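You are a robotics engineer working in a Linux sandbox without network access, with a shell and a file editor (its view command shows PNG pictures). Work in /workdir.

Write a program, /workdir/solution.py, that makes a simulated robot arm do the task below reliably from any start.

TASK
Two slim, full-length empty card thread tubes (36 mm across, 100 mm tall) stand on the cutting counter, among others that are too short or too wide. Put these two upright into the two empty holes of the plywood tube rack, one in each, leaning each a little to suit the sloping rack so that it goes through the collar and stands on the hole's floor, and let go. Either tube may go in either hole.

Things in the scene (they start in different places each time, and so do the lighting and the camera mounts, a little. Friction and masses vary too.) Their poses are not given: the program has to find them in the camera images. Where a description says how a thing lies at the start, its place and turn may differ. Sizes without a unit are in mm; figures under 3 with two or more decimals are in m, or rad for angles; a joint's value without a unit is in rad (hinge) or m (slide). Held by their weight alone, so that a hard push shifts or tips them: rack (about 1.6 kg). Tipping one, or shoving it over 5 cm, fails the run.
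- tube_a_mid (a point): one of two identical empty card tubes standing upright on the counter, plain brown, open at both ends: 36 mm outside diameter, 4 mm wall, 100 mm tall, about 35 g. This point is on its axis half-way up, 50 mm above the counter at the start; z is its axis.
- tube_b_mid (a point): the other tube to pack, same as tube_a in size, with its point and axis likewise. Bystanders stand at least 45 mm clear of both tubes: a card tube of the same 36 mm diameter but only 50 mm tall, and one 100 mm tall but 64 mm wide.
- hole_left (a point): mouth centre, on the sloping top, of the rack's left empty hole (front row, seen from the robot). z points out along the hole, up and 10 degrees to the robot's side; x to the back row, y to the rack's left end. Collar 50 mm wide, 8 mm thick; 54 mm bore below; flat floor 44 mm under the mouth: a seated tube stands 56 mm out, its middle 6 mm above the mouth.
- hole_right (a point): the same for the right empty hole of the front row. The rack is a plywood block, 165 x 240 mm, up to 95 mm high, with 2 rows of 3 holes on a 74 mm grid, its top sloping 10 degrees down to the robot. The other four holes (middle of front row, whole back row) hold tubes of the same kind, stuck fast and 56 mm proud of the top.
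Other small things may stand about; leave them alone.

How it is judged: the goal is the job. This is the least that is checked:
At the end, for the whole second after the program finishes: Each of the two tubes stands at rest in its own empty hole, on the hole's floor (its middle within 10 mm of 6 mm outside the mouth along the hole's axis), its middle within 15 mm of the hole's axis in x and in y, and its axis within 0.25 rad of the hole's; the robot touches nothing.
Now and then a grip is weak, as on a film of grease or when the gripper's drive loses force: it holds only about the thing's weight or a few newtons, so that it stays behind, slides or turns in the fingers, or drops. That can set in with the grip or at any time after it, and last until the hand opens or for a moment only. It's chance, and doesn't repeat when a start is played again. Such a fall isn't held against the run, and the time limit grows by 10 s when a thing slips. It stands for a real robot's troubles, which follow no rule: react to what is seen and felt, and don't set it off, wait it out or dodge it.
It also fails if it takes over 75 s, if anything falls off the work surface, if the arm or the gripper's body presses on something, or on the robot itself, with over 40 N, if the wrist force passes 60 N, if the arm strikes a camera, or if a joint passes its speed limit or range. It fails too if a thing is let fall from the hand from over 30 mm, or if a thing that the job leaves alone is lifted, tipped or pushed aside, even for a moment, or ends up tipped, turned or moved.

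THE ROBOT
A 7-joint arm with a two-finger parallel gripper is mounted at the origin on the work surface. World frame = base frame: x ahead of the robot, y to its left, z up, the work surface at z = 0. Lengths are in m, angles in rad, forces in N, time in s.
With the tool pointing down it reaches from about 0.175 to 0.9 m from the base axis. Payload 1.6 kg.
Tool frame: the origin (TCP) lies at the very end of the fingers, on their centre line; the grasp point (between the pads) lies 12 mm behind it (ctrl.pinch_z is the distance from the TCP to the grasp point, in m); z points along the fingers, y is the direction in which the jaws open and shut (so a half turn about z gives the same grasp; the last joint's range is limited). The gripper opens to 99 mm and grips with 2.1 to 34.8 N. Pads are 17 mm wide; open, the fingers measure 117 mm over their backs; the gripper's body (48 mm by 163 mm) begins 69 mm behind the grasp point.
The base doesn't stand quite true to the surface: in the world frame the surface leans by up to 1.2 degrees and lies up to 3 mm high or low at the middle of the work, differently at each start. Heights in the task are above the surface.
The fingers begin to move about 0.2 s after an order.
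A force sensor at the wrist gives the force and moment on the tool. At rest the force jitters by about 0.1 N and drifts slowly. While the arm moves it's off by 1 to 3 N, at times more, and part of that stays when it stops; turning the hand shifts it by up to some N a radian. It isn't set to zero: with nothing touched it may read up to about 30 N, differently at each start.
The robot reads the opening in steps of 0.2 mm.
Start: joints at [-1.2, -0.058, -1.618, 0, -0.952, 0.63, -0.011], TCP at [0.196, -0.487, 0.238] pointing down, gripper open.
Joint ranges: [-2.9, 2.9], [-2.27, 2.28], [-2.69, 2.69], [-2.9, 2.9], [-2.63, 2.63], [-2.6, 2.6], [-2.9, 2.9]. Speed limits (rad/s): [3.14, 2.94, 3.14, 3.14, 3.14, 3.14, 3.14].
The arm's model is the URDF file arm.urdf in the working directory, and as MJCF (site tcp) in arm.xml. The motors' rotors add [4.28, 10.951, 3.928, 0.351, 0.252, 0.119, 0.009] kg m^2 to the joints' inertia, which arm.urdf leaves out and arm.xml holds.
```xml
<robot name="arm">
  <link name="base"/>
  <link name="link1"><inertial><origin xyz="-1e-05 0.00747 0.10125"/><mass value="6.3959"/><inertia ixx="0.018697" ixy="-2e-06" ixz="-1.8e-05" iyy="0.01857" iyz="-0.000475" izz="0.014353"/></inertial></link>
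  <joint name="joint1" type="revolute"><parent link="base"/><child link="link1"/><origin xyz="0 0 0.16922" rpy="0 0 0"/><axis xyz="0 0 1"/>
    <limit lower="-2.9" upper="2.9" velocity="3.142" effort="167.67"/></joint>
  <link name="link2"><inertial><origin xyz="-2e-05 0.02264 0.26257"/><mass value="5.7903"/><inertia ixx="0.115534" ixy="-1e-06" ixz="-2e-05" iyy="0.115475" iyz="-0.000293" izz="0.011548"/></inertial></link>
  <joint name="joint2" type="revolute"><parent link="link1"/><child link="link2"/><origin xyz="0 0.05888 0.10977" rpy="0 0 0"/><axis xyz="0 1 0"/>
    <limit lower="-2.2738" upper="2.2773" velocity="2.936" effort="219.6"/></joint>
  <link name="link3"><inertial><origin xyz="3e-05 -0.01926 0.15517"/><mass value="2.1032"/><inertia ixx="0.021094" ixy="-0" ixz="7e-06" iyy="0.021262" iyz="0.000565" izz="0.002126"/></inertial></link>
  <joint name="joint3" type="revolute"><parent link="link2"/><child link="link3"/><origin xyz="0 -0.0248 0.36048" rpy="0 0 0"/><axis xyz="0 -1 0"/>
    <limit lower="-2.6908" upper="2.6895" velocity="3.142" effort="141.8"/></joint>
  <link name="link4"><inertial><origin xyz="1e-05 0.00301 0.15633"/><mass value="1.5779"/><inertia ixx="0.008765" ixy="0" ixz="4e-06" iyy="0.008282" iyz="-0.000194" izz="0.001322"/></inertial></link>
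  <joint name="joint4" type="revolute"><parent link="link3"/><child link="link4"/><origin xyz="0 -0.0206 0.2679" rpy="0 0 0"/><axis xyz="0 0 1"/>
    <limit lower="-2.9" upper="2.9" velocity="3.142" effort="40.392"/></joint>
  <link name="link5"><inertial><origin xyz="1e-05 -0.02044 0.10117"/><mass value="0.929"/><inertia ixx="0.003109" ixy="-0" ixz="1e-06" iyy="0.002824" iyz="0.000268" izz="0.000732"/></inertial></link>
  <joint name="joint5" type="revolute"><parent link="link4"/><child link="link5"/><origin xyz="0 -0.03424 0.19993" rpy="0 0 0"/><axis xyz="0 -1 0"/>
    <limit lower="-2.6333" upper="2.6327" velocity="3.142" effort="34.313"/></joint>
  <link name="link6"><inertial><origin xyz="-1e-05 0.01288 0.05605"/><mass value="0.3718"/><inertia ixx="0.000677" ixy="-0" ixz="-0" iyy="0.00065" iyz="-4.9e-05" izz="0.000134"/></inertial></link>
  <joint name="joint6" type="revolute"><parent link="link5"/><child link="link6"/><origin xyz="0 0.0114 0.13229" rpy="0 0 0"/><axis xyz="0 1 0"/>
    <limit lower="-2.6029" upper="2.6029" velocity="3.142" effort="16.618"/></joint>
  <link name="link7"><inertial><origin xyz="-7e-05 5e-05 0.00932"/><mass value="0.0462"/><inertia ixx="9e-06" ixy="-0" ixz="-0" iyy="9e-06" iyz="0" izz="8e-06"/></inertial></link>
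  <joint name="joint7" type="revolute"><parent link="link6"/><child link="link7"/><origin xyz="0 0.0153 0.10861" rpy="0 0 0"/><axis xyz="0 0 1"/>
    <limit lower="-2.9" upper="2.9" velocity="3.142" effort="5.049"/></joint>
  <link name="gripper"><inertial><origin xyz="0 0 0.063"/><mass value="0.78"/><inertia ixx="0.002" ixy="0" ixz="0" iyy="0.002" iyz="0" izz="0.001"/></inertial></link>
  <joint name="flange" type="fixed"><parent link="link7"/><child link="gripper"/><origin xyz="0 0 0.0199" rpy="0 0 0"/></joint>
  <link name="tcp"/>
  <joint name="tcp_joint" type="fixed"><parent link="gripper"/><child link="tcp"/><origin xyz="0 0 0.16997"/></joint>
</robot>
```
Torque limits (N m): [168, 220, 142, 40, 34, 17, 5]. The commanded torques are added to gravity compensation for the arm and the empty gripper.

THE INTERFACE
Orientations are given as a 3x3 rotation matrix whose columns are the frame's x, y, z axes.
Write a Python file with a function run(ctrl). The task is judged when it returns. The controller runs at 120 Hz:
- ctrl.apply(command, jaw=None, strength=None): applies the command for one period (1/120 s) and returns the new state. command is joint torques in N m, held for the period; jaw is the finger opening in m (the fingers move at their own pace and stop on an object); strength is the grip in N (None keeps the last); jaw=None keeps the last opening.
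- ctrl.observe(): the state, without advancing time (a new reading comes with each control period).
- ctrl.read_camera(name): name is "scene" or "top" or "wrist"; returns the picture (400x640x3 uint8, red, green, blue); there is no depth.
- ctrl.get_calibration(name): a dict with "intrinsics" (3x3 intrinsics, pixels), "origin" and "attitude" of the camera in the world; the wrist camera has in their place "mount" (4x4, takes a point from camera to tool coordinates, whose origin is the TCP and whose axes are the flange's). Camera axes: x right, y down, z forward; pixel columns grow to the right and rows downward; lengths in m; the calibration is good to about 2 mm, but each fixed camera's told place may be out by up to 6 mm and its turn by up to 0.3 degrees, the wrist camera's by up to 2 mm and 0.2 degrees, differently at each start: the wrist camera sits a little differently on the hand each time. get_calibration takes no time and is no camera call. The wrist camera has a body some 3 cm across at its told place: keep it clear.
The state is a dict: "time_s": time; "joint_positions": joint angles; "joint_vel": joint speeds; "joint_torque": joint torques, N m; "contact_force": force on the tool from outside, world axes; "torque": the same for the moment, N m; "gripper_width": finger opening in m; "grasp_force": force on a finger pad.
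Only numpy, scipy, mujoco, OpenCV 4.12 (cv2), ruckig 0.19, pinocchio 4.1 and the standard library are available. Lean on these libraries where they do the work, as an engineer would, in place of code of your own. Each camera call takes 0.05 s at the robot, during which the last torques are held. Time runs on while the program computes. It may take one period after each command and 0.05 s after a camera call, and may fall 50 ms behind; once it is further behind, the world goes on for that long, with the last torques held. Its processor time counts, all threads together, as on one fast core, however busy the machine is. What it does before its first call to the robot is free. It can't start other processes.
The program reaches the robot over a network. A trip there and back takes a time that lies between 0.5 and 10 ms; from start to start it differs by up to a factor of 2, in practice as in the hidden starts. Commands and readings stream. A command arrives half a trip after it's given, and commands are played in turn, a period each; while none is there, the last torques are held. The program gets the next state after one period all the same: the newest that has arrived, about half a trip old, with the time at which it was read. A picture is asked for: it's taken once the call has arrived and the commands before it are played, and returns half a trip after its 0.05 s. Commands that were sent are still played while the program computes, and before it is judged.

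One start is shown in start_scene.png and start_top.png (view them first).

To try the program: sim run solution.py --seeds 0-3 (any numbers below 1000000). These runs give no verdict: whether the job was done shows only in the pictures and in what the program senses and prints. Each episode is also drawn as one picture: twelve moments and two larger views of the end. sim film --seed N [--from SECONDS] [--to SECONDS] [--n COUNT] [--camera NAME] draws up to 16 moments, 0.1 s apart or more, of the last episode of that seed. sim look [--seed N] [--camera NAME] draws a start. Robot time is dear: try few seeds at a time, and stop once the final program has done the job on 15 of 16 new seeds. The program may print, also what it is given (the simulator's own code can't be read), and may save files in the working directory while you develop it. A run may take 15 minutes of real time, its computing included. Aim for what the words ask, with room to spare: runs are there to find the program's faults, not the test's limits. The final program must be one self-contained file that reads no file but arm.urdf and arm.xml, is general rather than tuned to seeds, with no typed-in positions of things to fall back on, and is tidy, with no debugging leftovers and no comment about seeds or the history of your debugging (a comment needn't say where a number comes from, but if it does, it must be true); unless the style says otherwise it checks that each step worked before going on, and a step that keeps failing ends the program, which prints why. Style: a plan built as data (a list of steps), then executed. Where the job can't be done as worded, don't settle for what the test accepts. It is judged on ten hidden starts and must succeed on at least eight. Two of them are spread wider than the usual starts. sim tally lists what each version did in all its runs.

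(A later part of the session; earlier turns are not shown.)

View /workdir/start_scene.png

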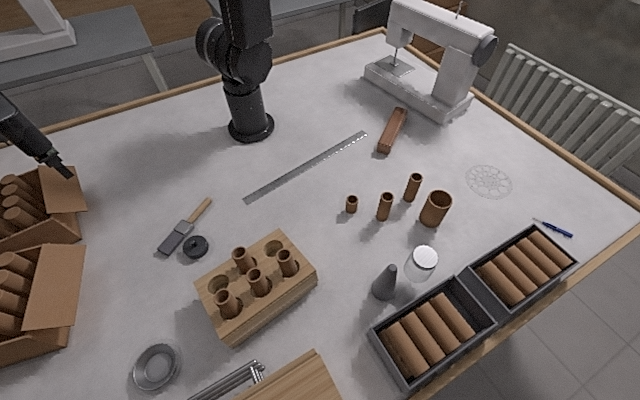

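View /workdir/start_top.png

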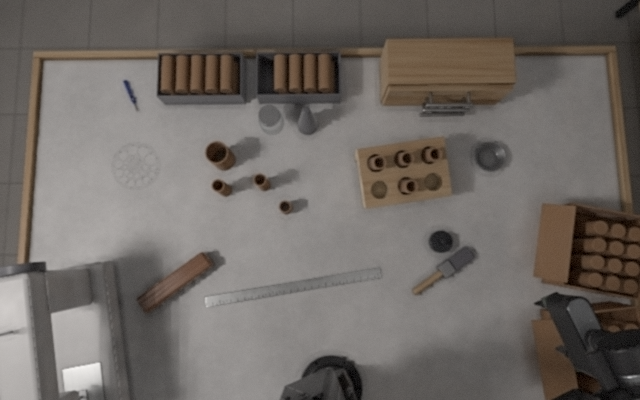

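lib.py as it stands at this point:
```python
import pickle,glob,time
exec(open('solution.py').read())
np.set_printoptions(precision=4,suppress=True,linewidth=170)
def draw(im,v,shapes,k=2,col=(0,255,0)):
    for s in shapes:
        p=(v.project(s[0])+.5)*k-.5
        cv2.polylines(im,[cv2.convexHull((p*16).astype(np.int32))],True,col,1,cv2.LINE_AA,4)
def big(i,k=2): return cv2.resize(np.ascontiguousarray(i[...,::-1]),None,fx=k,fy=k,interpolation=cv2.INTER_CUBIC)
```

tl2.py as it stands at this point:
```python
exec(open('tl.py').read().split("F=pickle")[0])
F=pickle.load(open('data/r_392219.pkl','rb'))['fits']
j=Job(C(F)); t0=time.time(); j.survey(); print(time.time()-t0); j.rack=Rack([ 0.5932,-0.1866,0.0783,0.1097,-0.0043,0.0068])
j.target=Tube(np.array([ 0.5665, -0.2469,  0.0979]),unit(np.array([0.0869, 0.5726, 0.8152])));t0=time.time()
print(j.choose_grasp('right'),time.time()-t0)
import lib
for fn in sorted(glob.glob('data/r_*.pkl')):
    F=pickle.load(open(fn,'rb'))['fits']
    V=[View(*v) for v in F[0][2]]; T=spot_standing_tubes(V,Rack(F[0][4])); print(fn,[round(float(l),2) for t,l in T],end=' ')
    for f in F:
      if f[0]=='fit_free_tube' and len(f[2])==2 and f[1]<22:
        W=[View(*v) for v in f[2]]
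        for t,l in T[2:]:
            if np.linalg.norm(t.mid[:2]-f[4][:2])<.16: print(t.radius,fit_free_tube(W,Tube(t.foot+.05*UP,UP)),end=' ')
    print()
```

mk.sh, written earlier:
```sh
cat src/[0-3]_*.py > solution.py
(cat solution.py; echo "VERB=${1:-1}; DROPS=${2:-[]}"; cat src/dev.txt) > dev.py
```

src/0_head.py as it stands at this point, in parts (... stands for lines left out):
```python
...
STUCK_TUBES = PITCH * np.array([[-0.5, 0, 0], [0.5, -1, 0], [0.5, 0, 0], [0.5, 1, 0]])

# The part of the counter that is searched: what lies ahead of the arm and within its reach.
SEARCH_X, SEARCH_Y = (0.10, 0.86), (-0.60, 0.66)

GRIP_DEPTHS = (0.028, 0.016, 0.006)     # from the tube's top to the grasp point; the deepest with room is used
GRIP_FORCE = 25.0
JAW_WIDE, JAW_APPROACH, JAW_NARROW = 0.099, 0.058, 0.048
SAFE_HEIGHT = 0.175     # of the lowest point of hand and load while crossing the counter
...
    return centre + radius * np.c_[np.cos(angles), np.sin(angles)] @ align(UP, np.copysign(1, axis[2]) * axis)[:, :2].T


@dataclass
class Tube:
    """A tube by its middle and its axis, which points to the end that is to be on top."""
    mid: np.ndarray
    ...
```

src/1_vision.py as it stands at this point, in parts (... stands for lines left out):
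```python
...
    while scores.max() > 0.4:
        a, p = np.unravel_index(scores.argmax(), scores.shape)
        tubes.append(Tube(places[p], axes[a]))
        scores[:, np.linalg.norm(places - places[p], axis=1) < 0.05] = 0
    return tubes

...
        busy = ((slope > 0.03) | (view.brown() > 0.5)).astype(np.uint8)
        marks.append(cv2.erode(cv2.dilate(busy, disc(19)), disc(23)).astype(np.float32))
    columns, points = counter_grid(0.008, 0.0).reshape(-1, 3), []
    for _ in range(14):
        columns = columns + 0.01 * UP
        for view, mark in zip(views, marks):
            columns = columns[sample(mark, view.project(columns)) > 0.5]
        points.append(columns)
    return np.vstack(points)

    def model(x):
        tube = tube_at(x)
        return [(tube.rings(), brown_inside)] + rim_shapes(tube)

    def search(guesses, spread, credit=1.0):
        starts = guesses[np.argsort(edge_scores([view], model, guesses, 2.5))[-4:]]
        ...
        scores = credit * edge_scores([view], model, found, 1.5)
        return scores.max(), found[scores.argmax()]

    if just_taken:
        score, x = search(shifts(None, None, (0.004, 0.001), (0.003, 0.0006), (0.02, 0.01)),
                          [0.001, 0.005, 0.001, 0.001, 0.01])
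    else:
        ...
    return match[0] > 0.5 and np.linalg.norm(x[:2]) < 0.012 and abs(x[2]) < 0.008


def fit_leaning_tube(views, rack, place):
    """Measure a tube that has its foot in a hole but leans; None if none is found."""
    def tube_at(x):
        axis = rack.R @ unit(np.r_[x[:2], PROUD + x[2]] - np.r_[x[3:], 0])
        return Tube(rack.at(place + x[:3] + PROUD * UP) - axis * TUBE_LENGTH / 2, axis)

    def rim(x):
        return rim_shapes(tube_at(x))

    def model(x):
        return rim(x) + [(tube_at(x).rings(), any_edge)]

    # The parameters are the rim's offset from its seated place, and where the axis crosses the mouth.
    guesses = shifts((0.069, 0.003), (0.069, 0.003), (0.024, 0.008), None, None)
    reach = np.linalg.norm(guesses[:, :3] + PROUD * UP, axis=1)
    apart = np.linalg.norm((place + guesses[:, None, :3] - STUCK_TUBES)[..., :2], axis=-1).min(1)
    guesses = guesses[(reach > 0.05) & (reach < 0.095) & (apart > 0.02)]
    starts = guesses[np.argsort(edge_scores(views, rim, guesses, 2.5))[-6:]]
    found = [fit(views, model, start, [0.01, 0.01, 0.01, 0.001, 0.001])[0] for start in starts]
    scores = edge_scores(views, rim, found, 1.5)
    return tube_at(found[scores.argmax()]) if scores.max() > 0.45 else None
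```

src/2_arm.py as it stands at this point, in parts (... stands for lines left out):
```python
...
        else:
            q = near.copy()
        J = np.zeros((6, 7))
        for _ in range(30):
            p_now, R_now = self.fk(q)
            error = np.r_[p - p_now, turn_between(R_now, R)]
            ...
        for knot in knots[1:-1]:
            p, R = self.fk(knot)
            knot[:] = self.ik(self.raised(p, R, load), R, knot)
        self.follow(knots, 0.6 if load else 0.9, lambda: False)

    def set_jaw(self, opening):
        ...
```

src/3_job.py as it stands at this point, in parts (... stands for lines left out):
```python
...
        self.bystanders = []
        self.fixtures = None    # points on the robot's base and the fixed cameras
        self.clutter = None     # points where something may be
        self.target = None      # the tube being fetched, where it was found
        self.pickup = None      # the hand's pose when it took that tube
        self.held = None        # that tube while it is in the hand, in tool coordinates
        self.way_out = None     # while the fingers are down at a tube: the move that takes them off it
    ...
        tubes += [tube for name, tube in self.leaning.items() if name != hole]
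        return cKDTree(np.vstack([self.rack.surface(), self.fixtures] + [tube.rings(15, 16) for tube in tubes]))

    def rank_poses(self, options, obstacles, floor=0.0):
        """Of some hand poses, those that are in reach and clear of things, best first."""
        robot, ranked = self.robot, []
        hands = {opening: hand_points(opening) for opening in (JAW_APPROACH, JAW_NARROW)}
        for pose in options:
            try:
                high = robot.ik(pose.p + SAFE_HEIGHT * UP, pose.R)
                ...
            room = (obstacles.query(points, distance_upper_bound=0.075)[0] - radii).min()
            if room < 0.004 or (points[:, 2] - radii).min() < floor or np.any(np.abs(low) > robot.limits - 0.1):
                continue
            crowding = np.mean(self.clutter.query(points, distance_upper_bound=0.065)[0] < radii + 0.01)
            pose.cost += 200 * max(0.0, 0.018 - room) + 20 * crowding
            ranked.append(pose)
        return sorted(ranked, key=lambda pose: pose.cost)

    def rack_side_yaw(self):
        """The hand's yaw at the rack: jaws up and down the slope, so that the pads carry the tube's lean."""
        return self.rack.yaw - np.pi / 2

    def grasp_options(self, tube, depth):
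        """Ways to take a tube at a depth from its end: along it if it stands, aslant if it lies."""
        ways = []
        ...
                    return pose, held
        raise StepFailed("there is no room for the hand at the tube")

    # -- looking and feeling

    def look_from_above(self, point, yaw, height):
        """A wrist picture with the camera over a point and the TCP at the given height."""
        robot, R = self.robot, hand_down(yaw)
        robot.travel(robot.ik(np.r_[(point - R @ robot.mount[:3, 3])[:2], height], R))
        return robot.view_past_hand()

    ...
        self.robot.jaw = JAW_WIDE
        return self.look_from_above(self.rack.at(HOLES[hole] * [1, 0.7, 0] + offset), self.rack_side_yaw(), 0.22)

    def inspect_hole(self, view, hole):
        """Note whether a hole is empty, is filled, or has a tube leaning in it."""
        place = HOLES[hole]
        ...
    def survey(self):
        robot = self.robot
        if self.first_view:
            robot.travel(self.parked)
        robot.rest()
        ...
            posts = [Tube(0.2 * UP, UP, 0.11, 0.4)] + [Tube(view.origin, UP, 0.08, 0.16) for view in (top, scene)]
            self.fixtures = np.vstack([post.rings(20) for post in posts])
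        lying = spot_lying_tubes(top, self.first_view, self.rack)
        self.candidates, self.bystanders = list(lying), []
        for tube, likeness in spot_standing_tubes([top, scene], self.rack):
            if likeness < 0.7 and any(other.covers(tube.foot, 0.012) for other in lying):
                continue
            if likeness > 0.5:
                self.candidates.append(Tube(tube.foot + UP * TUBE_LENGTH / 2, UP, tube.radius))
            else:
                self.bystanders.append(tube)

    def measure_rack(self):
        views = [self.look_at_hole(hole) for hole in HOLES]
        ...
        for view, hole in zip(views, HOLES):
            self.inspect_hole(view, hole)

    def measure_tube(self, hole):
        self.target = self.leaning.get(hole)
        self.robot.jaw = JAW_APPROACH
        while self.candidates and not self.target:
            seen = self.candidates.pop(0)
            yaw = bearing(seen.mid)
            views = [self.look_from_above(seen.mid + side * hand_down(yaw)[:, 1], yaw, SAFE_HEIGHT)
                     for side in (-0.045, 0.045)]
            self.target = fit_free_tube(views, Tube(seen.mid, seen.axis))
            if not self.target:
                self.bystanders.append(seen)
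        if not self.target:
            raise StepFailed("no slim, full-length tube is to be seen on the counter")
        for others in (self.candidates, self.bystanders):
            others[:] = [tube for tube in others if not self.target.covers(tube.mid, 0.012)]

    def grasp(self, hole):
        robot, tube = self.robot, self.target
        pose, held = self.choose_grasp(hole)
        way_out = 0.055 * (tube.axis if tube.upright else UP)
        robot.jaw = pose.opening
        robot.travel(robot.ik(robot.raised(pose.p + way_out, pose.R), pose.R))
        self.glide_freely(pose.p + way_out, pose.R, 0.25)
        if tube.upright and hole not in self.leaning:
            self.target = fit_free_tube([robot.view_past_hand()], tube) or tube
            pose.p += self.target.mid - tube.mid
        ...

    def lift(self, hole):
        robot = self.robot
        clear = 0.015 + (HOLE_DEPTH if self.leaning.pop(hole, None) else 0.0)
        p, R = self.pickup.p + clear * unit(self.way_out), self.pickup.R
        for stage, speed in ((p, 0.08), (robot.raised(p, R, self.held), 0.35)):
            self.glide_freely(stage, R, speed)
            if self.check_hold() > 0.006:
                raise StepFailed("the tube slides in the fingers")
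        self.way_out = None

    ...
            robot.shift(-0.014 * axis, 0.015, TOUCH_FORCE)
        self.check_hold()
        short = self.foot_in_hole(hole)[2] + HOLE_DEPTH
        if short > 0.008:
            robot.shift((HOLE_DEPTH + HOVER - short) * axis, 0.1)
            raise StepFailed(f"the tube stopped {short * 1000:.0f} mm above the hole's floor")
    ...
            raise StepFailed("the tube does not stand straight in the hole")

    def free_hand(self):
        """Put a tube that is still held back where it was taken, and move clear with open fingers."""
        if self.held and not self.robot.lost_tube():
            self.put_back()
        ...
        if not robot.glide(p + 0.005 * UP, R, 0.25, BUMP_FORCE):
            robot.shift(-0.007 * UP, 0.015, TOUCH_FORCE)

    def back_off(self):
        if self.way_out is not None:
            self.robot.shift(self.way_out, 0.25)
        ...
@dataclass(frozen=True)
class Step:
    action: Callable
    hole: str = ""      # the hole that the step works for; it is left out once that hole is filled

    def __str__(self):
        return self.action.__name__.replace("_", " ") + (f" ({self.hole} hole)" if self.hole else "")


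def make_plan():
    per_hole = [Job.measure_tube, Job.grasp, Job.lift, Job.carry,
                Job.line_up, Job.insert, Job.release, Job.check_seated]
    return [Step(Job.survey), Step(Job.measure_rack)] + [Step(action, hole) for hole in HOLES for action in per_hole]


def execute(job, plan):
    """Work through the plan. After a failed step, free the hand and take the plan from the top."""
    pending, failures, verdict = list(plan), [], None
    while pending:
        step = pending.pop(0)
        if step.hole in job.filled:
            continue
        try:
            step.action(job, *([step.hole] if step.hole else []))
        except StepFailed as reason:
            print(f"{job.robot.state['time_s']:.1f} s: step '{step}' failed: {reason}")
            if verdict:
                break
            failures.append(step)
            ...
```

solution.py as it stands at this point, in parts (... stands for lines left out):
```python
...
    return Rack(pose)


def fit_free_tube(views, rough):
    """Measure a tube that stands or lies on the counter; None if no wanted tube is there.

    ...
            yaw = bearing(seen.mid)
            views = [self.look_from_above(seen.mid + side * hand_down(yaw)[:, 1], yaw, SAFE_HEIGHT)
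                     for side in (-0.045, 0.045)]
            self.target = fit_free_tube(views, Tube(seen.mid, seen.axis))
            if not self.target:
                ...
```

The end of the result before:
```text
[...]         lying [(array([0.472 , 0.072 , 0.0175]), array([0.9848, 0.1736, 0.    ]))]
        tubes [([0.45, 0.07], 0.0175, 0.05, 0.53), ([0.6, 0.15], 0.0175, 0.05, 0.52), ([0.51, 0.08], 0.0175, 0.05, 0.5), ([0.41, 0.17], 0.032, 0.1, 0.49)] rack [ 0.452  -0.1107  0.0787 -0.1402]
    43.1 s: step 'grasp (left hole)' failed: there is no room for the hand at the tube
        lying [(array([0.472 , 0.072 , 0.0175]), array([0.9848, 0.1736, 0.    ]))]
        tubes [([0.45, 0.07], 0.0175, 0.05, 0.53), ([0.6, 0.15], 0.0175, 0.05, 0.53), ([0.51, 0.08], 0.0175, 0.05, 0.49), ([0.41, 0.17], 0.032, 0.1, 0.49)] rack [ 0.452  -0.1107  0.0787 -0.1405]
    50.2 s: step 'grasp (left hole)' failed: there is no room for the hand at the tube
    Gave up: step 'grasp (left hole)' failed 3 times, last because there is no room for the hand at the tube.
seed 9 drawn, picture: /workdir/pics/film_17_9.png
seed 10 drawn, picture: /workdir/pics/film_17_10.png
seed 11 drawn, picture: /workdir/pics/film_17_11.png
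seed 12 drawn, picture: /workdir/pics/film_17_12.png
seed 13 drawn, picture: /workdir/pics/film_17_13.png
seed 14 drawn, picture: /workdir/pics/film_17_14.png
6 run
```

```bash
cd /workdir; cat > show2.py <<'E'
from lib import *
import sys
O=[]
for a in sys.argv[1:]:
  k,t0,t1,*nm=a.split(','); seen=set()
  for n,t,vs,S,x,m in pickle.load(open(f'data/r_{k}.pkl','rb'))['fits'][::-1]:
    if float(t0)<=t<=float(t1) and (not nm or nm[0] in n) and (n,t) not in seen:
      seen.add((n,t)); print(k,t,n,x,m)
      for v in vs[:1 if n=='fit_free_tube' else 2]:
        im=big(v[0],1); draw(im,View(*v),[(s,0) for s in S],1); cv2.putText(im,f'{k} {t:.1f} {n} {m.round(2)[:3]}',(5,390),0,.5,(0,255,255)); O.append(im)
while len(O)%3: O.append(O[0]*0)
cv2.imwrite('m.png',np.vstack([np.hstack(O[i:i+3]) for i in range(0,len(O),3)]))
E
python3 show2.py 392219,15,32,held 392219,15,32,lean 418940,22,22.2 418940,26,29 362124,24,25.5  368187,32,34.1,lean 413876,17,17.6 384586,35,36.2; mkdir -p old; cp data/r_* old/
```

View /workdir/m.png

View /workdir/pics/film_17_13.png

```text
392219 31.3 fit_held_tube [-0.0023 -0.0019  0.0599] [0.3339 0.3339]
392219 30.2417 fit_held_tube [-0.0023 -0.0019  0.0599] [0.3545 0.3545]
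392219 28.9667 fit_held_tube [-0.0023 -0.0019  0.0599] [0.3615 0.3615]
392219 26.9667 fit_held_tube [-0.0023 -0.0019  0.0599] [0.444 0.444]
392219 26.05 fit_held_tube [-0.0023 -0.0019  0.0599] [0.4276 0.4276]
392219 24.3917 fit_held_tube [-0.0023 -0.0019  0.0599] [0.2537 0.3854]
392219 19.325 fit_leaning_tube [-0.0168  0.0008 -0.0029  0.0014  0.0001] [0.7292 0.3646 0.4792]
418940 22.0583 fit_held_tube [-0.063   0.0015  0.0242] [0.0947 0.3091]
418940 28.9 fit_held_tube [-0.0351  0.0019  0.0081] [0.2636 0.2636]
418940 27.0 fit_held_tube [-0.0351  0.0019  0.0081] [0.1836 0.2624]
362124 25.4417 fit_held_tube [-0.0366  0.0002  0.0563] [0.1648 0.2966]
362124 24.825 fit_held_tube [-0.0501  0.0003  0.0394] [0.285  0.3194]
368187 34.0 fit_leaning_tube [-0.0287 -0.0113 -0.0078  0.0001  0.0002] [0.8646 0.3646 0.5   ]
413876 17.4833 fit_free_tube [ 0.3561 -0.1952  0.0173 -0.095 ] [1.]
384586 36.1333 fit_free_tube [ 0.4769  0.0703  0.0165 -0.0617] [1.]
```

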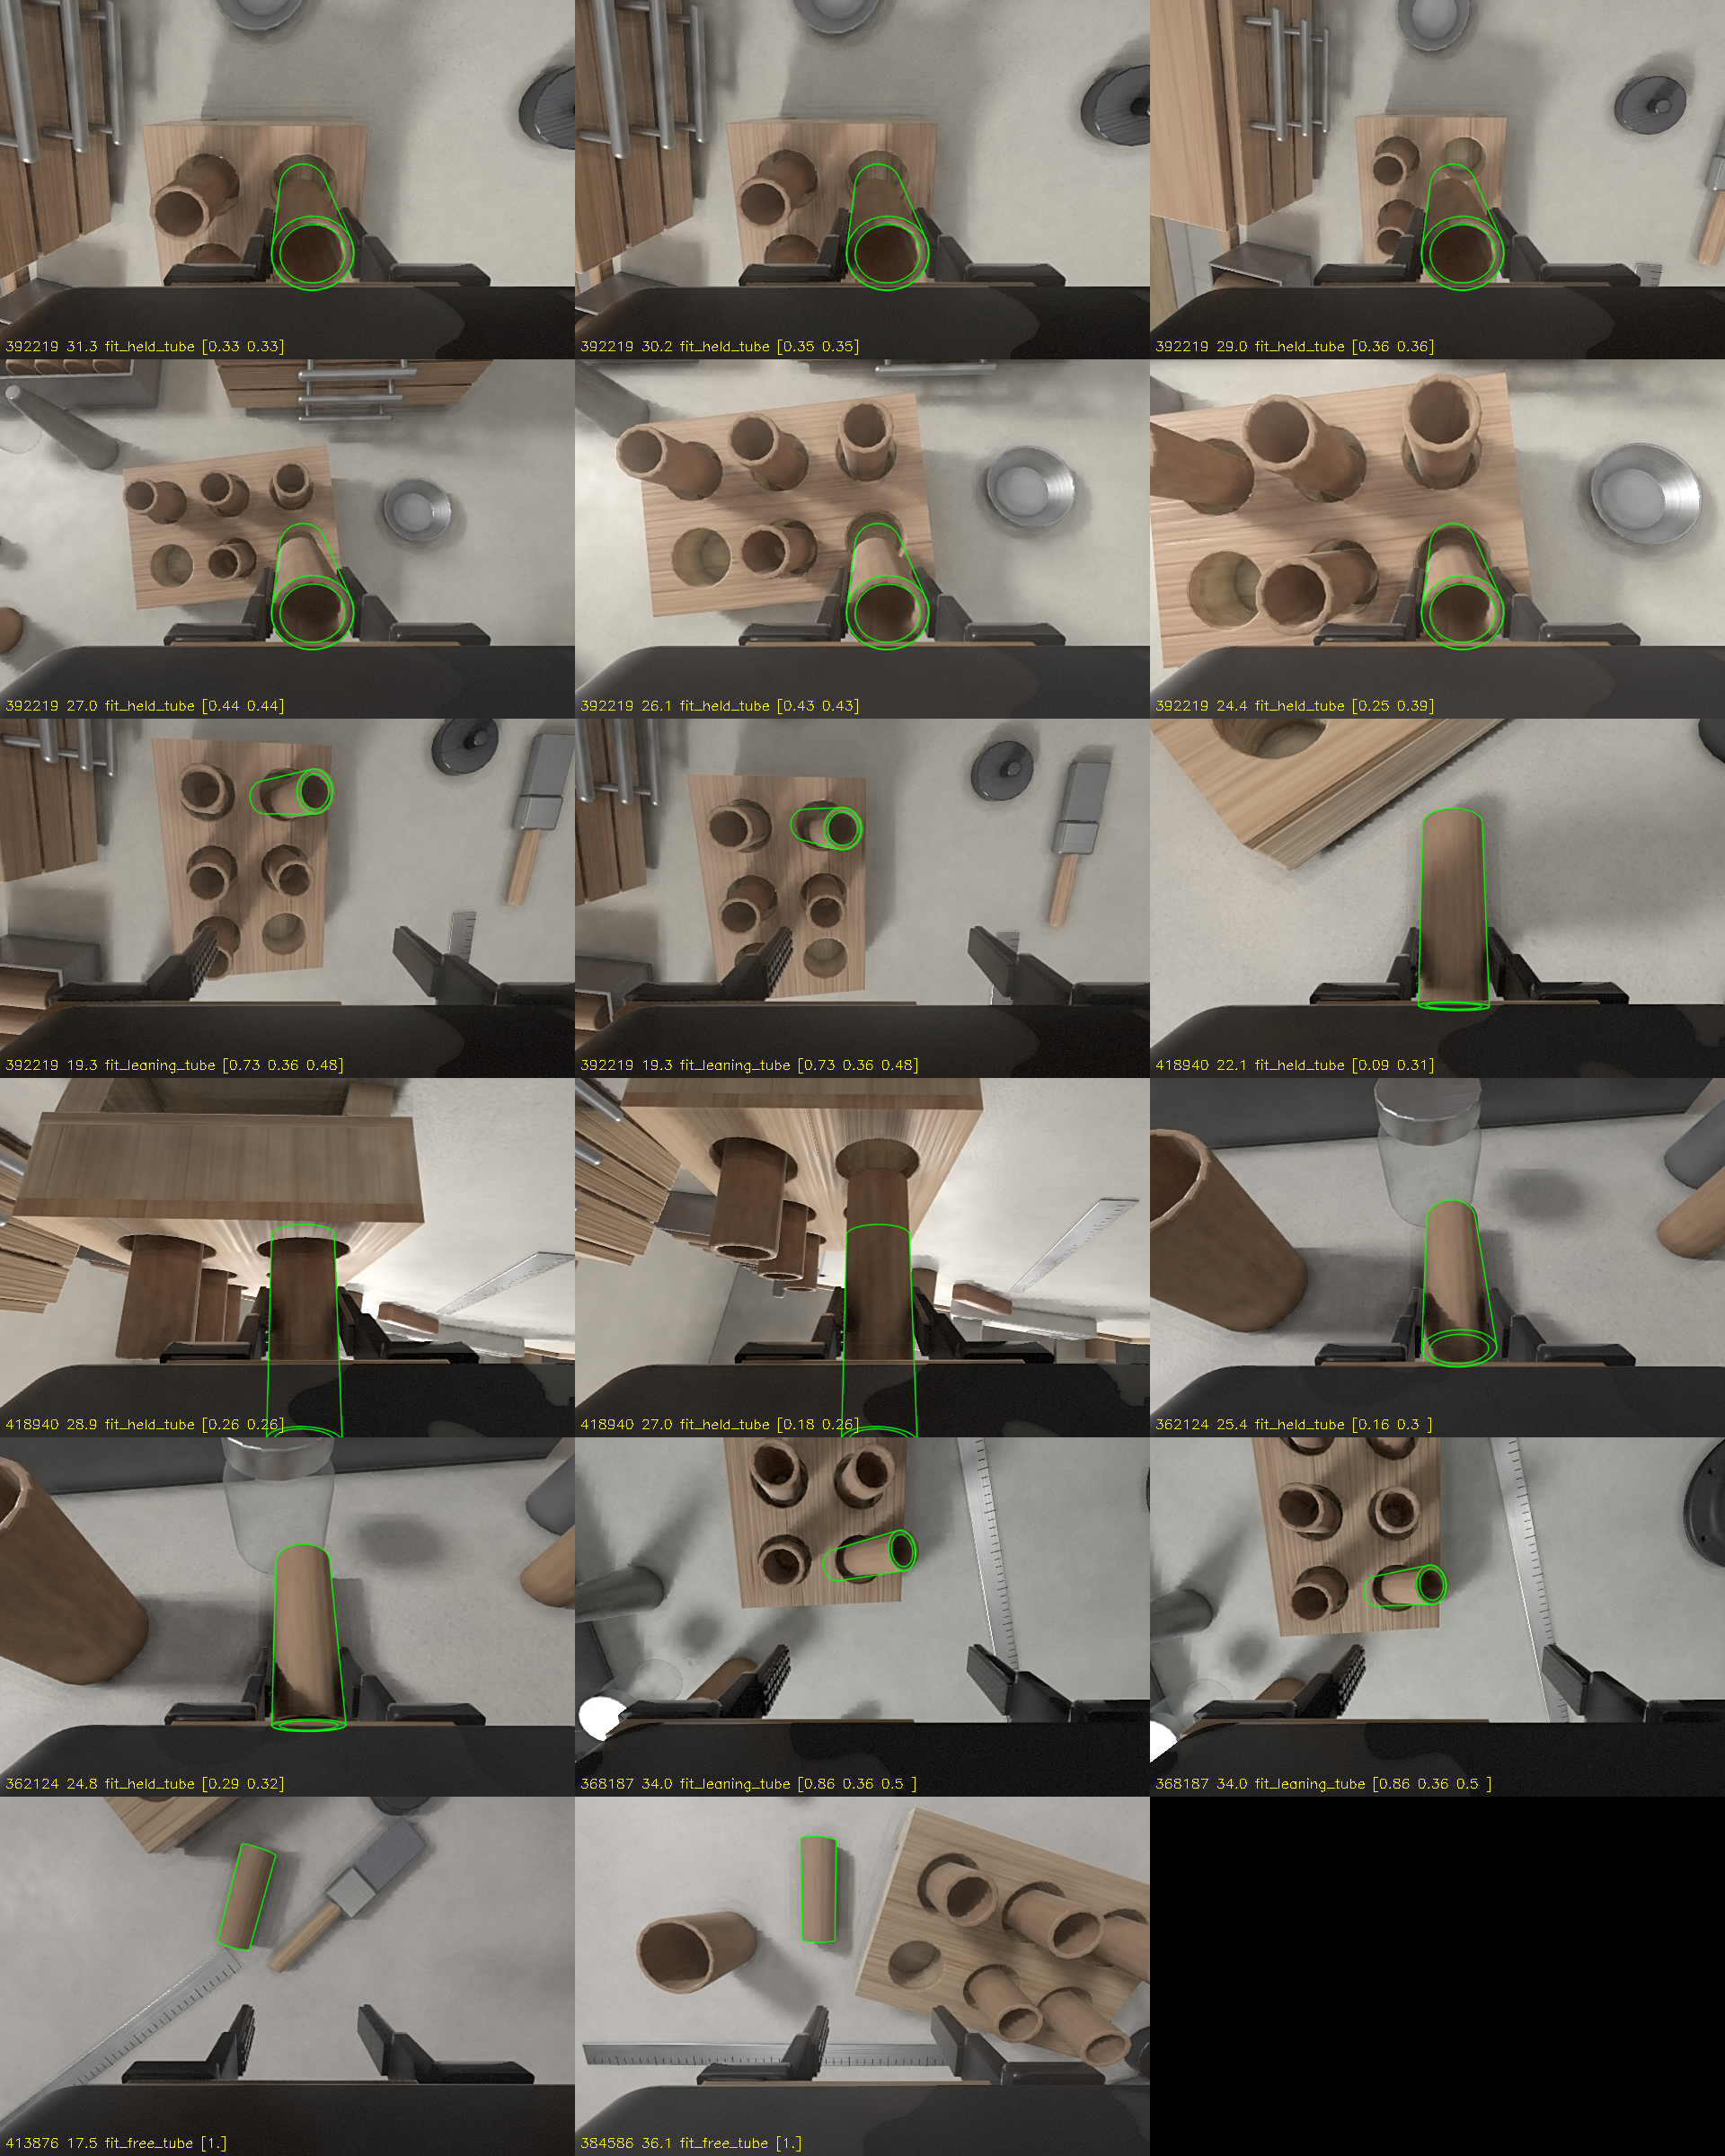

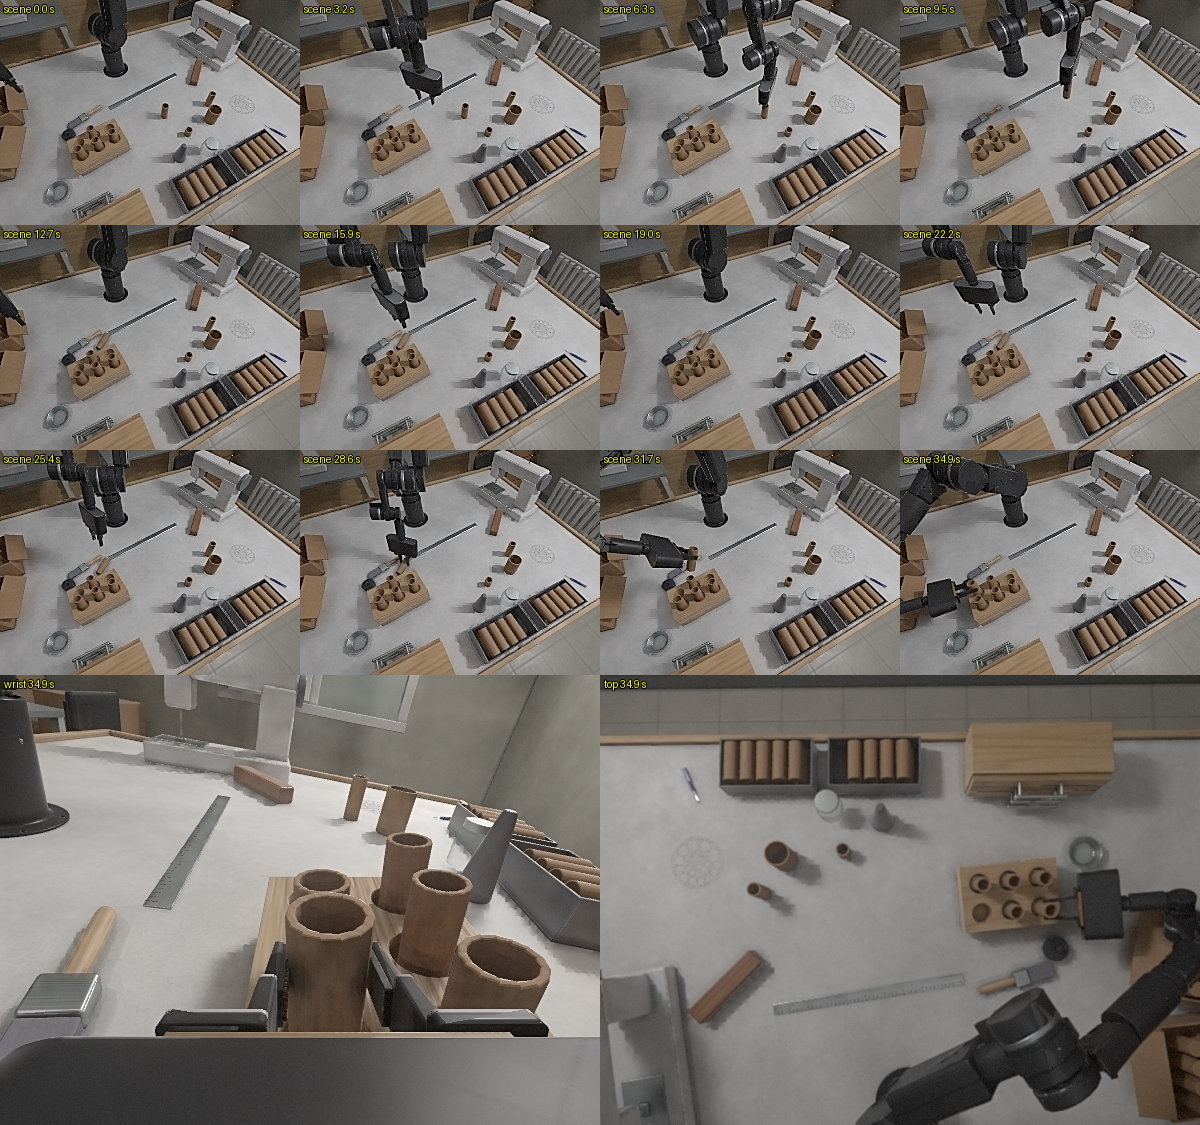

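```bash
cd /workdir; python3 - <<'E'
def sub(s,a,b,new):
    i=s.index(a); j=s.index(b,i) if b else len(s); return s[:i]+new+s[j:]
def rep(s,a,b):
    assert a in s,a; return s.replace(a,b)
s=open('src/0_head.py').read()
s=rep(s,"(-0.60, 0.66)","(-0.70, 0.70)")
s=sub(s,"GRIP_DEPTHS","GRIP_FORCE","GRIP_DEPTH = 0.028      # from a standing tube's top to the grasp point\n")
open('src/0_head.py','w').write(s)

s=open('src/1_vision.py').read()
s=rep(s,"places[p], axis=1) < 0.05]","places[p], axis=1) < TUBE_LENGTH]")
s=rep(s,"for _ in range(14):","for _ in range(30):")
s=rep(s,"columns[sample(mark, view.project(columns)) > 0.5]","columns[~(sample(mark, view.project(columns)) < 0.5)]")
s=rep(s,"+ rim_shapes(tube)\n","+ (rim_shapes(tube) if rim_shows else [])\n")
s=rep(s,"    if just_taken:\n","    rim_shows = unit(view.origin - last.top) @ last.axis > 0.35\n    if just_taken:\n")
s=sub(s,"def fit_leaning_tube",None,'''def fit_leaning_tube(views, rack, place):
    """Measure, by its rim, a tube that has its foot in a hole and leans on the collar; None if none is found."""
    def tube_at(rim):
        play = max(0.0, COLLAR_RADIUS - TUBE_RADIUS / unit(rim)[2])
        axis = rack.R @ unit(rim - play * unit(rim * [1, 1, 0]))
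        return Tube(rack.at(place + rim) - axis * TUBE_LENGTH / 2, axis)

    def model(rim):
        return rim_shapes(tube_at(rim))

    rims = PROUD * UP + shifts((0.069, 0.003), (0.069, 0.003), (0.024, 0.008))
    reach = np.linalg.norm(rims, axis=1)
    apart = np.linalg.norm((place + rims[:, None] - STUCK_TUBES)[..., :2], axis=-1).min(1)
    rims = rims[(reach > 0.05) & (reach < 0.09) & (apart > 0.02)]
    starts = rims[np.argsort(edge_scores(views[:1], model, rims, 2.5))[-8:]]
    found = [fit(views, model, start, [0.01] * 3)[0] for start in starts]
    scores = edge_scores(views, model, found, 1.5)
    return tube_at(found[scores.argmax()]) if scores.max() > 0.45 else None


''')
open('src/1_vision.py','w').write(s)

s=open('src/3_job.py').read()
s=rep(s,"        self.pickup = None ","        self.fallen = False     # whether it lies or leans, and must be stood up first\n        self.pickup = None ")
s=rep(s,'''            crowding = np.mean(self.clutter.query(points, distance_upper_bound=0.065)[0] < radii + 0.01)
            pose.cost += 200 * max(0.0, 0.018 - room) + 20 * crowding
''','''            crowded = self.clutter.query(points, distance_upper_bound=0.07)[0] < radii + 0.012
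            pose.cost += 200 * max(0.0, 0.018 - room) + 10 * crowded.mean() + 10 * crowded[len(hand):].mean()
''')
s=sub(s,"    def grasp_options","    # -- looking",'''    def top_grasps(self, tube):
        """Hand poses that take a standing tube from above."""
        now, grip = self.robot.pose()[1], tube.top - GRIP_DEPTH * UP
        return [HandPose(grip - R @ self.robot.pinch, R, opening, cost + 0.3 * np.linalg.norm(turn_between(now, R)))
                for R in map(hand_down, np.radians(np.arange(0, 360, 15))) for opening, cost in OPENING_COSTS.items()]

    def slant_grasps(self, tube):
        """Hand poses that take a fallen tube; the more nearly along it, the easier it is to stand up."""
        if tube.upright:
            ends, depths, slants = [tube.axis], (0.024, 0.012), (0, -20, 20, -40, 40)
            jaw_directions = circle(0.0, tube.axis, 1.0, 16)
        else:
            ends, depths, slants = [tube.axis, -tube.axis], (0.012, 0.028, 0.05), (-45, 45, -60, 60, -75, 75)
            jaw_directions = [np.cross(UP, end) for end in ends]
        poses = []
        for axis, depth, jaws, slant in product(ends, depths, jaw_directions, np.radians(slants)):
            R = np.c_[np.cross(axis, jaws), jaws, -axis] @ turn([0, slant, 0])
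            if R[2, 2] > -0.6:
                continue
            p = tube.mid + (TUBE_LENGTH / 2 - depth) * axis - R @ (self.robot.pinch + 0.004 * UP)
            cost = 4 * abs(slant) + 30 * abs(depth - GRIP_DEPTH)
            poses += [HandPose(p, R, opening, cost + extra) for opening, extra in OPENING_COSTS.items()]
        return poses

    def placings(self, goal, yaw, spins, spin_cost):
        """Hand poses that put the held tube in the goal's place, spun about it from a usual yaw."""
        usual = align(UP, goal.axis) @ hand_down(yaw)
        usual = align(usual @ self.held.axis, goal.axis) @ usual
        turned = [(turn(spin * goal.axis) @ usual, spin_cost * abs(spin)) for spin in np.radians(spins)]
        return [HandPose(goal.mid - R @ self.held.mid, R, JAW_NARROW, cost) for R, cost in turned]

    def free_spots(self, obstacles):
        """A few places on the counter, in easy reach, with the most room around them."""
        places = counter_grid(0.04, 0.0).reshape(-1, 3)
        places = places[(np.abs(np.linalg.norm(places, axis=1) - 0.47) < 0.13) & (np.abs(places[:, 1]) < places[:, 0])]
        room = np.minimum(obstacles.query(places)[0], self.clutter.query(places)[0])
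        spots = []
        while room.max() > 0.04 and len(spots) < 8:
            spots.append(places[room.argmax()])
            room[np.linalg.norm(places - spots[-1], axis=1) < 0.09] = 0
        return spots

''')
s=sub(s,"    def rank_poses","        for pose in options",'''    def best_pose(self, options, obstacles, floor=0.0):
        """Of some hand poses, the cheapest that is in reach and leaves room around hand and arm."""
        robot, possible = self.robot, []
        hands = {opening: hand_points(opening) for opening in OPENING_COSTS}
''')
s=rep(s,'''            ranked.append(pose)
        return sorted(ranked, key=lambda pose: pose.cost)
''','''            pose.cost += 0.3 * np.abs(high - robot.goal).max()
            possible.append(pose)
        if not possible:
            raise StepFailed("there is no room for the hand")
        return min(possible, key=lambda pose: pose.cost)
''')
s=rep(s,'''        now, grip = self.robot.pose()[1], tube.top - GRIP_DEPTH * UP
        return [HandPose(grip - R @ self.robot.pinch, R, opening, cost + 0.3 * np.linalg.norm(turn_between(now, R)))
''','''        return [HandPose(tube.top - GRIP_DEPTH * UP - R @ self.robot.pinch, R, opening, cost)
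''')
s=rep(s,"@dataclass\nclass HandPose","OPENING_COSTS = {JAW_APPROACH: 0.0, JAW_NARROW: 1.0}\n\n\n@dataclass\nclass HandPose")
s=rep(s,"    def inspect_hole",'''    def look_at_tube(self, rough):
        """Measure a tube on the counter from two sides; None if it is not one of the wanted."""
        self.robot.jaw, yaw = JAW_APPROACH, bearing(rough.mid)
        views = [self.look_from_above(rough.mid + side * hand_down(yaw)[:, 1], yaw, SAFE_HEIGHT)
                 for side in (-0.045, 0.045)]
        return fit_free_tube(views, Tube(rough.mid, rough.axis))

    def inspect_hole''')
s=sub(s,"    def measure_tube","        robot.jaw = pose.opening",'''    def measure_tube(self, hole):
        self.target = self.leaning.get(hole)
        while self.candidates and not self.target:
            seen = self.candidates.pop(0)
            self.target = self.look_at_tube(seen)
            if not self.target:
                self.bystanders.append(seen)
        if not self.target:
            raise StepFailed("no slim, full-length tube is to be seen on the counter")
        self.fallen = hole in self.leaning or not self.target.upright
        for others in (self.candidates, self.bystanders):
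            others[:] = [tube for tube in others if not self.target.covers(tube.mid, 0.012)]

    def grasp(self, hole):
        robot, tube = self.robot, self.target
        options = self.slant_grasps(tube) if self.fallen else self.top_grasps(tube)
        pose = self.best_pose(options, self.obstacles(hole), tube.lowest)
        held = Tube(tube.mid, -np.sign(tube.axis @ pose.R[:, 2]) * tube.axis).moved(-pose.R.T @ pose.p, pose.R.T)
        way_out = 0.055 * (-pose.R[:, 2] if tube.upright else UP)
''')
s=rep(s,"if tube.upright and hole not in self.leaning:","if not self.fallen:")
s=rep(s,'''        clear = 0.015 + (HOLE_DEPTH if self.leaning.pop(hole, None) else 0.0)
        p, R = self.pickup.p + clear * unit(self.way_out), self.pickup.R
''','''        clear = (HOLE_DEPTH + HOVER) * self.target.axis if self.leaning.pop(hole, None) else HOVER * UP
        p, R = self.pickup.p + clear, self.pickup.R
''')
s=rep(s,'''            if self.check_hold() > 0.006:
''','''            if self.check_hold() > (0.025 if self.fallen else 0.006):
''')
s=sub(s,"    def carry","        robot.travel(",'''    def stand_up(self, hole):
        """Stand the held tube on a free spot, from where it can be taken in the usual way."""
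        obstacles = self.obstacles(hole)
        counter = self.rack.centre[2] - RACK_MID_HEIGHT
        goals = [Tube(spot + (counter + TUBE_LENGTH / 2) * UP, UP) for spot in self.free_spots(obstacles)]
        options = [pose for goal in goals for pose in self.placings(goal, 0.0, range(0, 360, 20), 0.0)]
        self.pickup = self.best_pose(options, obstacles, counter + 0.02)
        self.target = self.held.moved(self.pickup.p, self.pickup.R)
        self.free_hand()
        self.target, self.fallen = self.look_at_tube(self.target), False
        if not self.target:
            raise StepFailed("the tube does not stand where it was put")

    def carry(self, hole):
        robot = self.robot
        options = self.placings(self.rack.seated(HOLES[hole]), self.rack_side_yaw(), range(-40, 181, 20), 3.0)
        pose = self.best_pose(options, self.obstacles(hole))
        p, R = pose.p + (HOLE_DEPTH + HOVER) * self.rack.axis, pose.R
''')
s=rep(s,"if short > 0.008:","if short > 0.012:")
s=rep(s,'''"""Put a tube that is still held back where it was taken, and move clear with open fingers."""''','''"""Set a tube that is still held down in the target's place, and move clear with open fingers."""''')
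s=s.replace("put_back","set_down")
s=sub(s,"    def set_down","    def back_off",'''    def set_down(self):
        robot, tube, p, R = self.robot, self.target, self.pickup.p, self.pickup.R
        if self.way_out is None:
            robot.travel(robot.ik(robot.raised(p, R, self.held), R), self.held)
            self.check_hold()
            self.way_out = 0.055 * UP
        if tube.upright:
            R = align(R @ self.held.axis, tube.axis) @ R
            p = tube.mid - R @ self.held.mid
        else:
            p = p + UP * max(0.0, tube.lowest - self.held.moved(p, R).lowest)
        if not robot.glide(p + 0.01 * UP, R, 0.25, BUMP_FORCE):
            robot.shift(-0.018 * UP, 0.025, TOUCH_FORCE)

''')
s=rep(s,'''        self.candidates, self.bystanders = list(lying), []
''','''        rated, self.bystanders = [(tube, 0.7) for tube in lying], []
''')
s=rep(s,'''self.candidates.append(Tube(tube.foot + UP * TUBE_LENGTH / 2, UP, tube.radius))
            else:
                self.bystanders.append(tube)
''','''rated.append((Tube(tube.foot + UP * TUBE_LENGTH / 2, UP, tube.radius), likeness))
            else:
                self.bystanders.append(tube)
        self.candidates = [tube for tube, _ in sorted(rated, key=lambda found: -found[1])]
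''')
s=rep(s,"# the tube being fetched, where it was found","# the tube being fetched, in the place it came from or is to be set down in").replace("# the hand's pose when it took that tube","# the hand's pose with that tube in that place")
s=sub(s,'    hole: str = ""',"    def __str__",'''    hole: str = ""              # the hole that the step works for; it is left out once that hole is filled
    if_fallen: bool = False     # only for a tube that has slipped from the hand and now lies or leans

''')
s=sub(s,"def make_plan","def execute",'''def make_plan():
    plan = [Step(Job.survey), Step(Job.measure_rack)]
    for hole in HOLES:
        plan += [Step(Job.measure_tube, hole),
                 Step(Job.grasp, hole, if_fallen=True),
                 Step(Job.lift, hole, if_fallen=True),
                 Step(Job.stand_up, hole, if_fallen=True),
                 Step(Job.grasp, hole),
                 Step(Job.lift, hole),
                 Step(Job.carry, hole),
                 Step(Job.line_up, hole),
                 Step(Job.insert, hole),
                 Step(Job.release, hole),
                 Step(Job.check_seated, hole)]
    return plan


''')
s=rep(s,"if step.hole in job.filled:","if step.hole in job.filled or (step.if_fallen and not job.fallen):")
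open('src/3_job.py','w').write(s)
s=open('src/2_arm.py').read()
s=rep(s,"0.6 if load else 0.9","0.75 if load else 1.0")
open('src/2_arm.py','w').write(s)
E
sed -i 's/lift carry/lift stand_up carry/' src/dev.txt; sh mk.sh
cat > tl2.py <<'E'
exec(open('tl.py').read().split("F=pickle")[0])
def go(j,t,hole):
    ob=j.obstacles(hole); t0=time.time(); j.robot.goal=j.robot.ik(t.mid+.15*UP,hand_down(bearing(t.mid)))
    try:
        g=j.best_pose(j.slant_grasps(t),ob,t.lowest)
        j.held=Tube(t.mid, -np.sign(t.axis @ g.R[:, 2]) * t.axis).moved(-g.R.T @ g.p, g.R.T); j.robot.goal=j.robot.ik(g.p+.15*UP,g.R)
        sp=j.free_spots(ob)
        s=j.best_pose([p for x in sp for p in j.placings(Tube(x+.05*UP,UP),0,range(0,360,20),0)],ob,.02)
        print('  ',t.mid[:2].round(2),j.held.axis.round(2),g.opening,round(g.cost,1),len(sp),s.p.round(2),s.R[:,2].round(1),round(s.cost,1),j.robot.ik(s.p+.1*UP,s.R).round(1),round(time.time()-t0,2))
    except StepFailed as e: print('  ',t.mid,e,ob.query(t.rings(6))[0].min().round(3))
rng=np.random.default_rng(0)
for fn in sorted(glob.glob('old/r_*')):
    F=pickle.load(open(fn,'rb'))['fits']; j=Job(C(F)); t0=time.time(); j.survey(); print(fn,round(time.time()-t0,2),j.rack.pose[:4]-F[1][4][:4],[t.mid[:2].round(2) for t in j.candidates]); j.rack=Rack(F[1][4])
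    j.candidates=j.candidates[2:]
    for f in F:
        if f[0]=='fit_free_tube' and f[4][2]<.03:
            go(j,Tube(f[4][:3],unit(f[3][0][32:].mean(0)-f[3][0][:32].mean(0))),'left'); break
        if f[0]=='fit_leaning_tube':
            h='left' if '368187' in fn else 'right'; t=fit_leaning_tube([View(*v) for v in f[2]],j.rack,HOLES[h]); print(t); go(j,t,h); break
    else:
      for i in range(2):
        while 1:
            a=rng.uniform(0,np.pi); t=Tube(np.array([rng.uniform(.3,.7),rng.uniform(-.3,.45),.018]),np.array([np.cos(a),np.sin(a),0]))
            if j.obstacles('left').query(t.rings(6))[0].min()>.007: break
        go(j,t,'left')
E
python3 tl2.py
```

```text
old/r_350174.pkl 0.57 [ 0.0003  0.0002  0.0036 -0.0288] [array([0.6 , 0.25]), array([0.46, 0.23])]
   [0.64 0.08] [ 0.71 -0.   -0.71] 0.058 4.5 8 [0.38 0.1  0.07] [-0.7  0.2 -0.7] 0.3 [-0.   0.3 -1.6  0.3 -1.1  0.9  0.4] 0.43
old/r_362124.pkl 0.58 [-0.0056 -0.0018  0.0054 -0.0189] [array([0.54, 0.33]), array([0.66, 0.04]), array([0.47, 0.14])]
   [0.64 0.22] [ 0.71  0.   -0.71] 0.058 7.7 8 [0.33 0.18 0.07] [-0.7  0.  -0.7] 0.3 [ 0.3  0.3 -1.6  0.2 -1.1  0.9  0.3] 0.36
old/r_364495.pkl 0.57 [ 0.0002 -0.0042  0.0042 -0.0314] [array([0.53, 0.11]), array([0.54, 0.24])]
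   [ 0.41 -0.27] [-0.71  0.   -0.71] 0.058 4.1 6 [ 0.46 -0.38  0.08] [ 0.4 -0.6 -0.7] 0.3 [-0.4 -0.3 -2.2 -0.7 -0.7  0.   1.1] 0.36
   [0.5918 0.1077 0.018 ] there is no room for the hand 0.034
old/r_368187.pkl 0.55 [ 0.0001  0.0043  0.0009 -0.0101] [array([0.51, 0.16]), array([0.63, 0.31])]
Tube(mid=array([0.4324, 0.0398, 0.0782]), axis=array([-0.5967, -0.0949,  0.7968]), radius=0.0175, length=0.1)
   [0.43 0.04] [ 0.34 -0.   -0.94] 0.058 2.1 8 [0.34 0.1  0.08] [-0.3  0.2 -0.9] 0.1 [ 0.  -0.3 -1.9  0.2 -1.1  0.6  0.7] 0.46
old/r_371963.pkl 0.54 [0.0056 0.0007 0.0057 0.0282] [array([0.44, 0.39]), array([0.57, 0.17]), array([0.62, 0.36])]
   [0.31 0.25] [-0.87  0.   -0.5 ] 0.058 4.6 8 [ 0.41 -0.42  0.07] [-0.8 -0.3 -0.5] 0.5 [-0.4  0.7 -1.1 -0.7 -1.   1.1  2.3] 0.37
   [0.65 0.11] [ 0.71  0.   -0.71] 0.058 5.6 8 [ 0.38 -0.06  0.07] [-0.7 -0.2 -0.7] 0.3 [ 0.1  0.3 -1.6 -0.2 -1.1  0.9 -0.3] 0.43
old/r_375367.pkl 0.56 [-0.0014  0.0014  0.0059  0.0231] [array([0.6 , 0.19]), array([0.42, 0.18]), array([0.49, 0.32]), array([0.35, 0.41])]
   [ 0.47 -0.28] [-0.71 -0.   -0.71] 0.058 4.3 8 [ 0.38 -0.26  0.04] [-0.5 -0.5 -0.7] 0.4 [-0.1  0.2 -1.7 -0.6 -1.   0.7  2.4] 0.41
   [0.57 0.19] [ 0.87  0.   -0.5 ] 0.058 5.2 8 [ 0.38 -0.15  0.07] [ 0.2 -0.9 -0.5] 0.3 [ 0.6 -0.2 -2.3 -0.9 -1.1  0.5 -0.9] 0.33
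old/r_380790.pkl 0.52 [-0.0044 -0.0006  0.0008  0.0279] [array([0.55, 0.11]), array([0.4 , 0.34]), array([0.35, 0.39]), array([0.6, 0.2])]
   [0.45 0.45] [-0.71  0.   -0.71] 0.058 3.8 8 [0.46 0.37 0.07] [-0.1 -0.7 -0.7] 0.4 [ 0.9  0.7 -1.  -0.4 -1.   1.2  2.6] 0.52
   [0.66 0.4 ] [-0.71 -0.   -0.71] 0.058 3.4 8 [0.46 0.38 0.07] [-0.5  0.5 -0.7] 0.4 [ 0.3  0.4 -1.4  0.6 -0.9  0.8 -2.2] 0.42
old/r_384586.pkl 0.52 [-0.      0.0066  0.002   0.0008] [array([0.4 , 0.28]), array([0.5 , 0.44]), array([0.6 , 0.15])]
   [0.4769 0.0703 0.0165] there is no room for the hand 0.033
old/r_385706.pkl 0.55 [-0.0079  0.0068  0.0047 -0.0395] [array([0.66, 0.09]), array([0.54, 0.16]), array([0.48, 0.25]), array([0.61, 0.34])]
   [ 0.44 -0.01] [-0.71  0.   -0.71] 0.058 3.4 8 [ 0.42 -0.42  0.07] [ 0.4 -0.6 -0.7] 0.3 [-0.6 -0.4 -2.3 -0.6 -0.7 -0.   0.9] 0.33
   [0.39 0.17] [ 0.87  0.   -0.5 ] 0.058 4.6 8 [0.37 0.1  0.07] [-0.8  0.3 -0.5] 0.3 [-0.1  0.5 -1.4  0.3 -1.2  1.1  0.4] 0.31
old/r_392219.pkl 0.53 [ 0.0068  0.0026  0.0025 -0.0405] [array([0.5 , 0.43]), array([0.57, 0.38]), array([0.58, 0.19])]
Tube(mid=array([ 0.5562, -0.2647,  0.0773]), axis=array([-0.3384, -0.0259,  0.9407]), radius=0.0175, length=0.1)
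   [ 0.56 -0.26] [ 0. -0. -1.] 0.058 0.2 8 [ 0.38 -0.22  0.07] [-0. -0. -1.] 0.1 [-0.5 -0.2 -1.9 -0.  -1.   0.5  0.2] 0.57
old/r_405591.pkl 0.52 [-0.0009 -0.003   0.002   0.018 ] [array([0.49, 0.19]), array([0.57, 0.24])]
   [0.63 0.29] [-0.87  0.   -0.5 ] 0.058 5.1 7 [ 0.54 -0.02  0.05] [ 0.7 -0.6 -0.5] 0.5 [ 0.6 -0.2 -2.4 -1.2 -0.8  0.2  2. ] 0.3
   [ 0.65 -0.26] [-0.87  0.   -0.5 ] 0.058 5.2 7 [ 0.34 -0.22  0.05] [ 0.7  0.6 -0.5] 0.4 [-1.4 -0.  -2.1  0.8 -1.1  0.6 -2.3] 0.45
old/r_413876.pkl 0.5 [ 0.0057  0.0056  0.003  -0.0243] [array([0.5 , 0.11]), array([0.54, 0.38]), array([0.65, 0.16]), array([0.36, 0.4 ])]
   [ 0.3561 -0.1952  0.0173] there is no room for the hand 0.029
old/r_418940.pkl 0.53 [-0.0014  0.0021  0.0044  0.0064] [array([0.5 , 0.14]), array([0.55, 0.3 ]), array([0.57, 0.16])]
   [ 0.43 -0.13] [ 0.87 -0.   -0.5 ] 0.058 5.2 8 [0.38 0.11 0.05] [-0.4  0.7 -0.5] 0.3 [-0.4  0.3 -1.8  0.6 -1.1  0.8  0.6] 0.42
old/r_419849.pkl 0.53 [ 0.0014 -0.0007 -0.0011  0.0153] [array([0.42, 0.05]), array([0.41, 0.34]), array([0.59, 0.34])]
   [0.36 0.04] [-0.71  0.   -0.71] 0.058 5.0 6 [0.34 0.31 0.08] [-0.1  0.7 -0.7] 0.4 [ 0.  -0.3 -2.2  0.8 -1.1  0.4 -1.9] 0.28
   [0.42 0.2 ] [ 0.71  0.   -0.71] 0.058 5.7 6 [0.34 0.05 0.08] [ 0.1 -0.7 -0.7] 0.4 [ 0.9 -0.2 -2.1 -0.6 -1.2  0.6 -0.9] 0.37
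```

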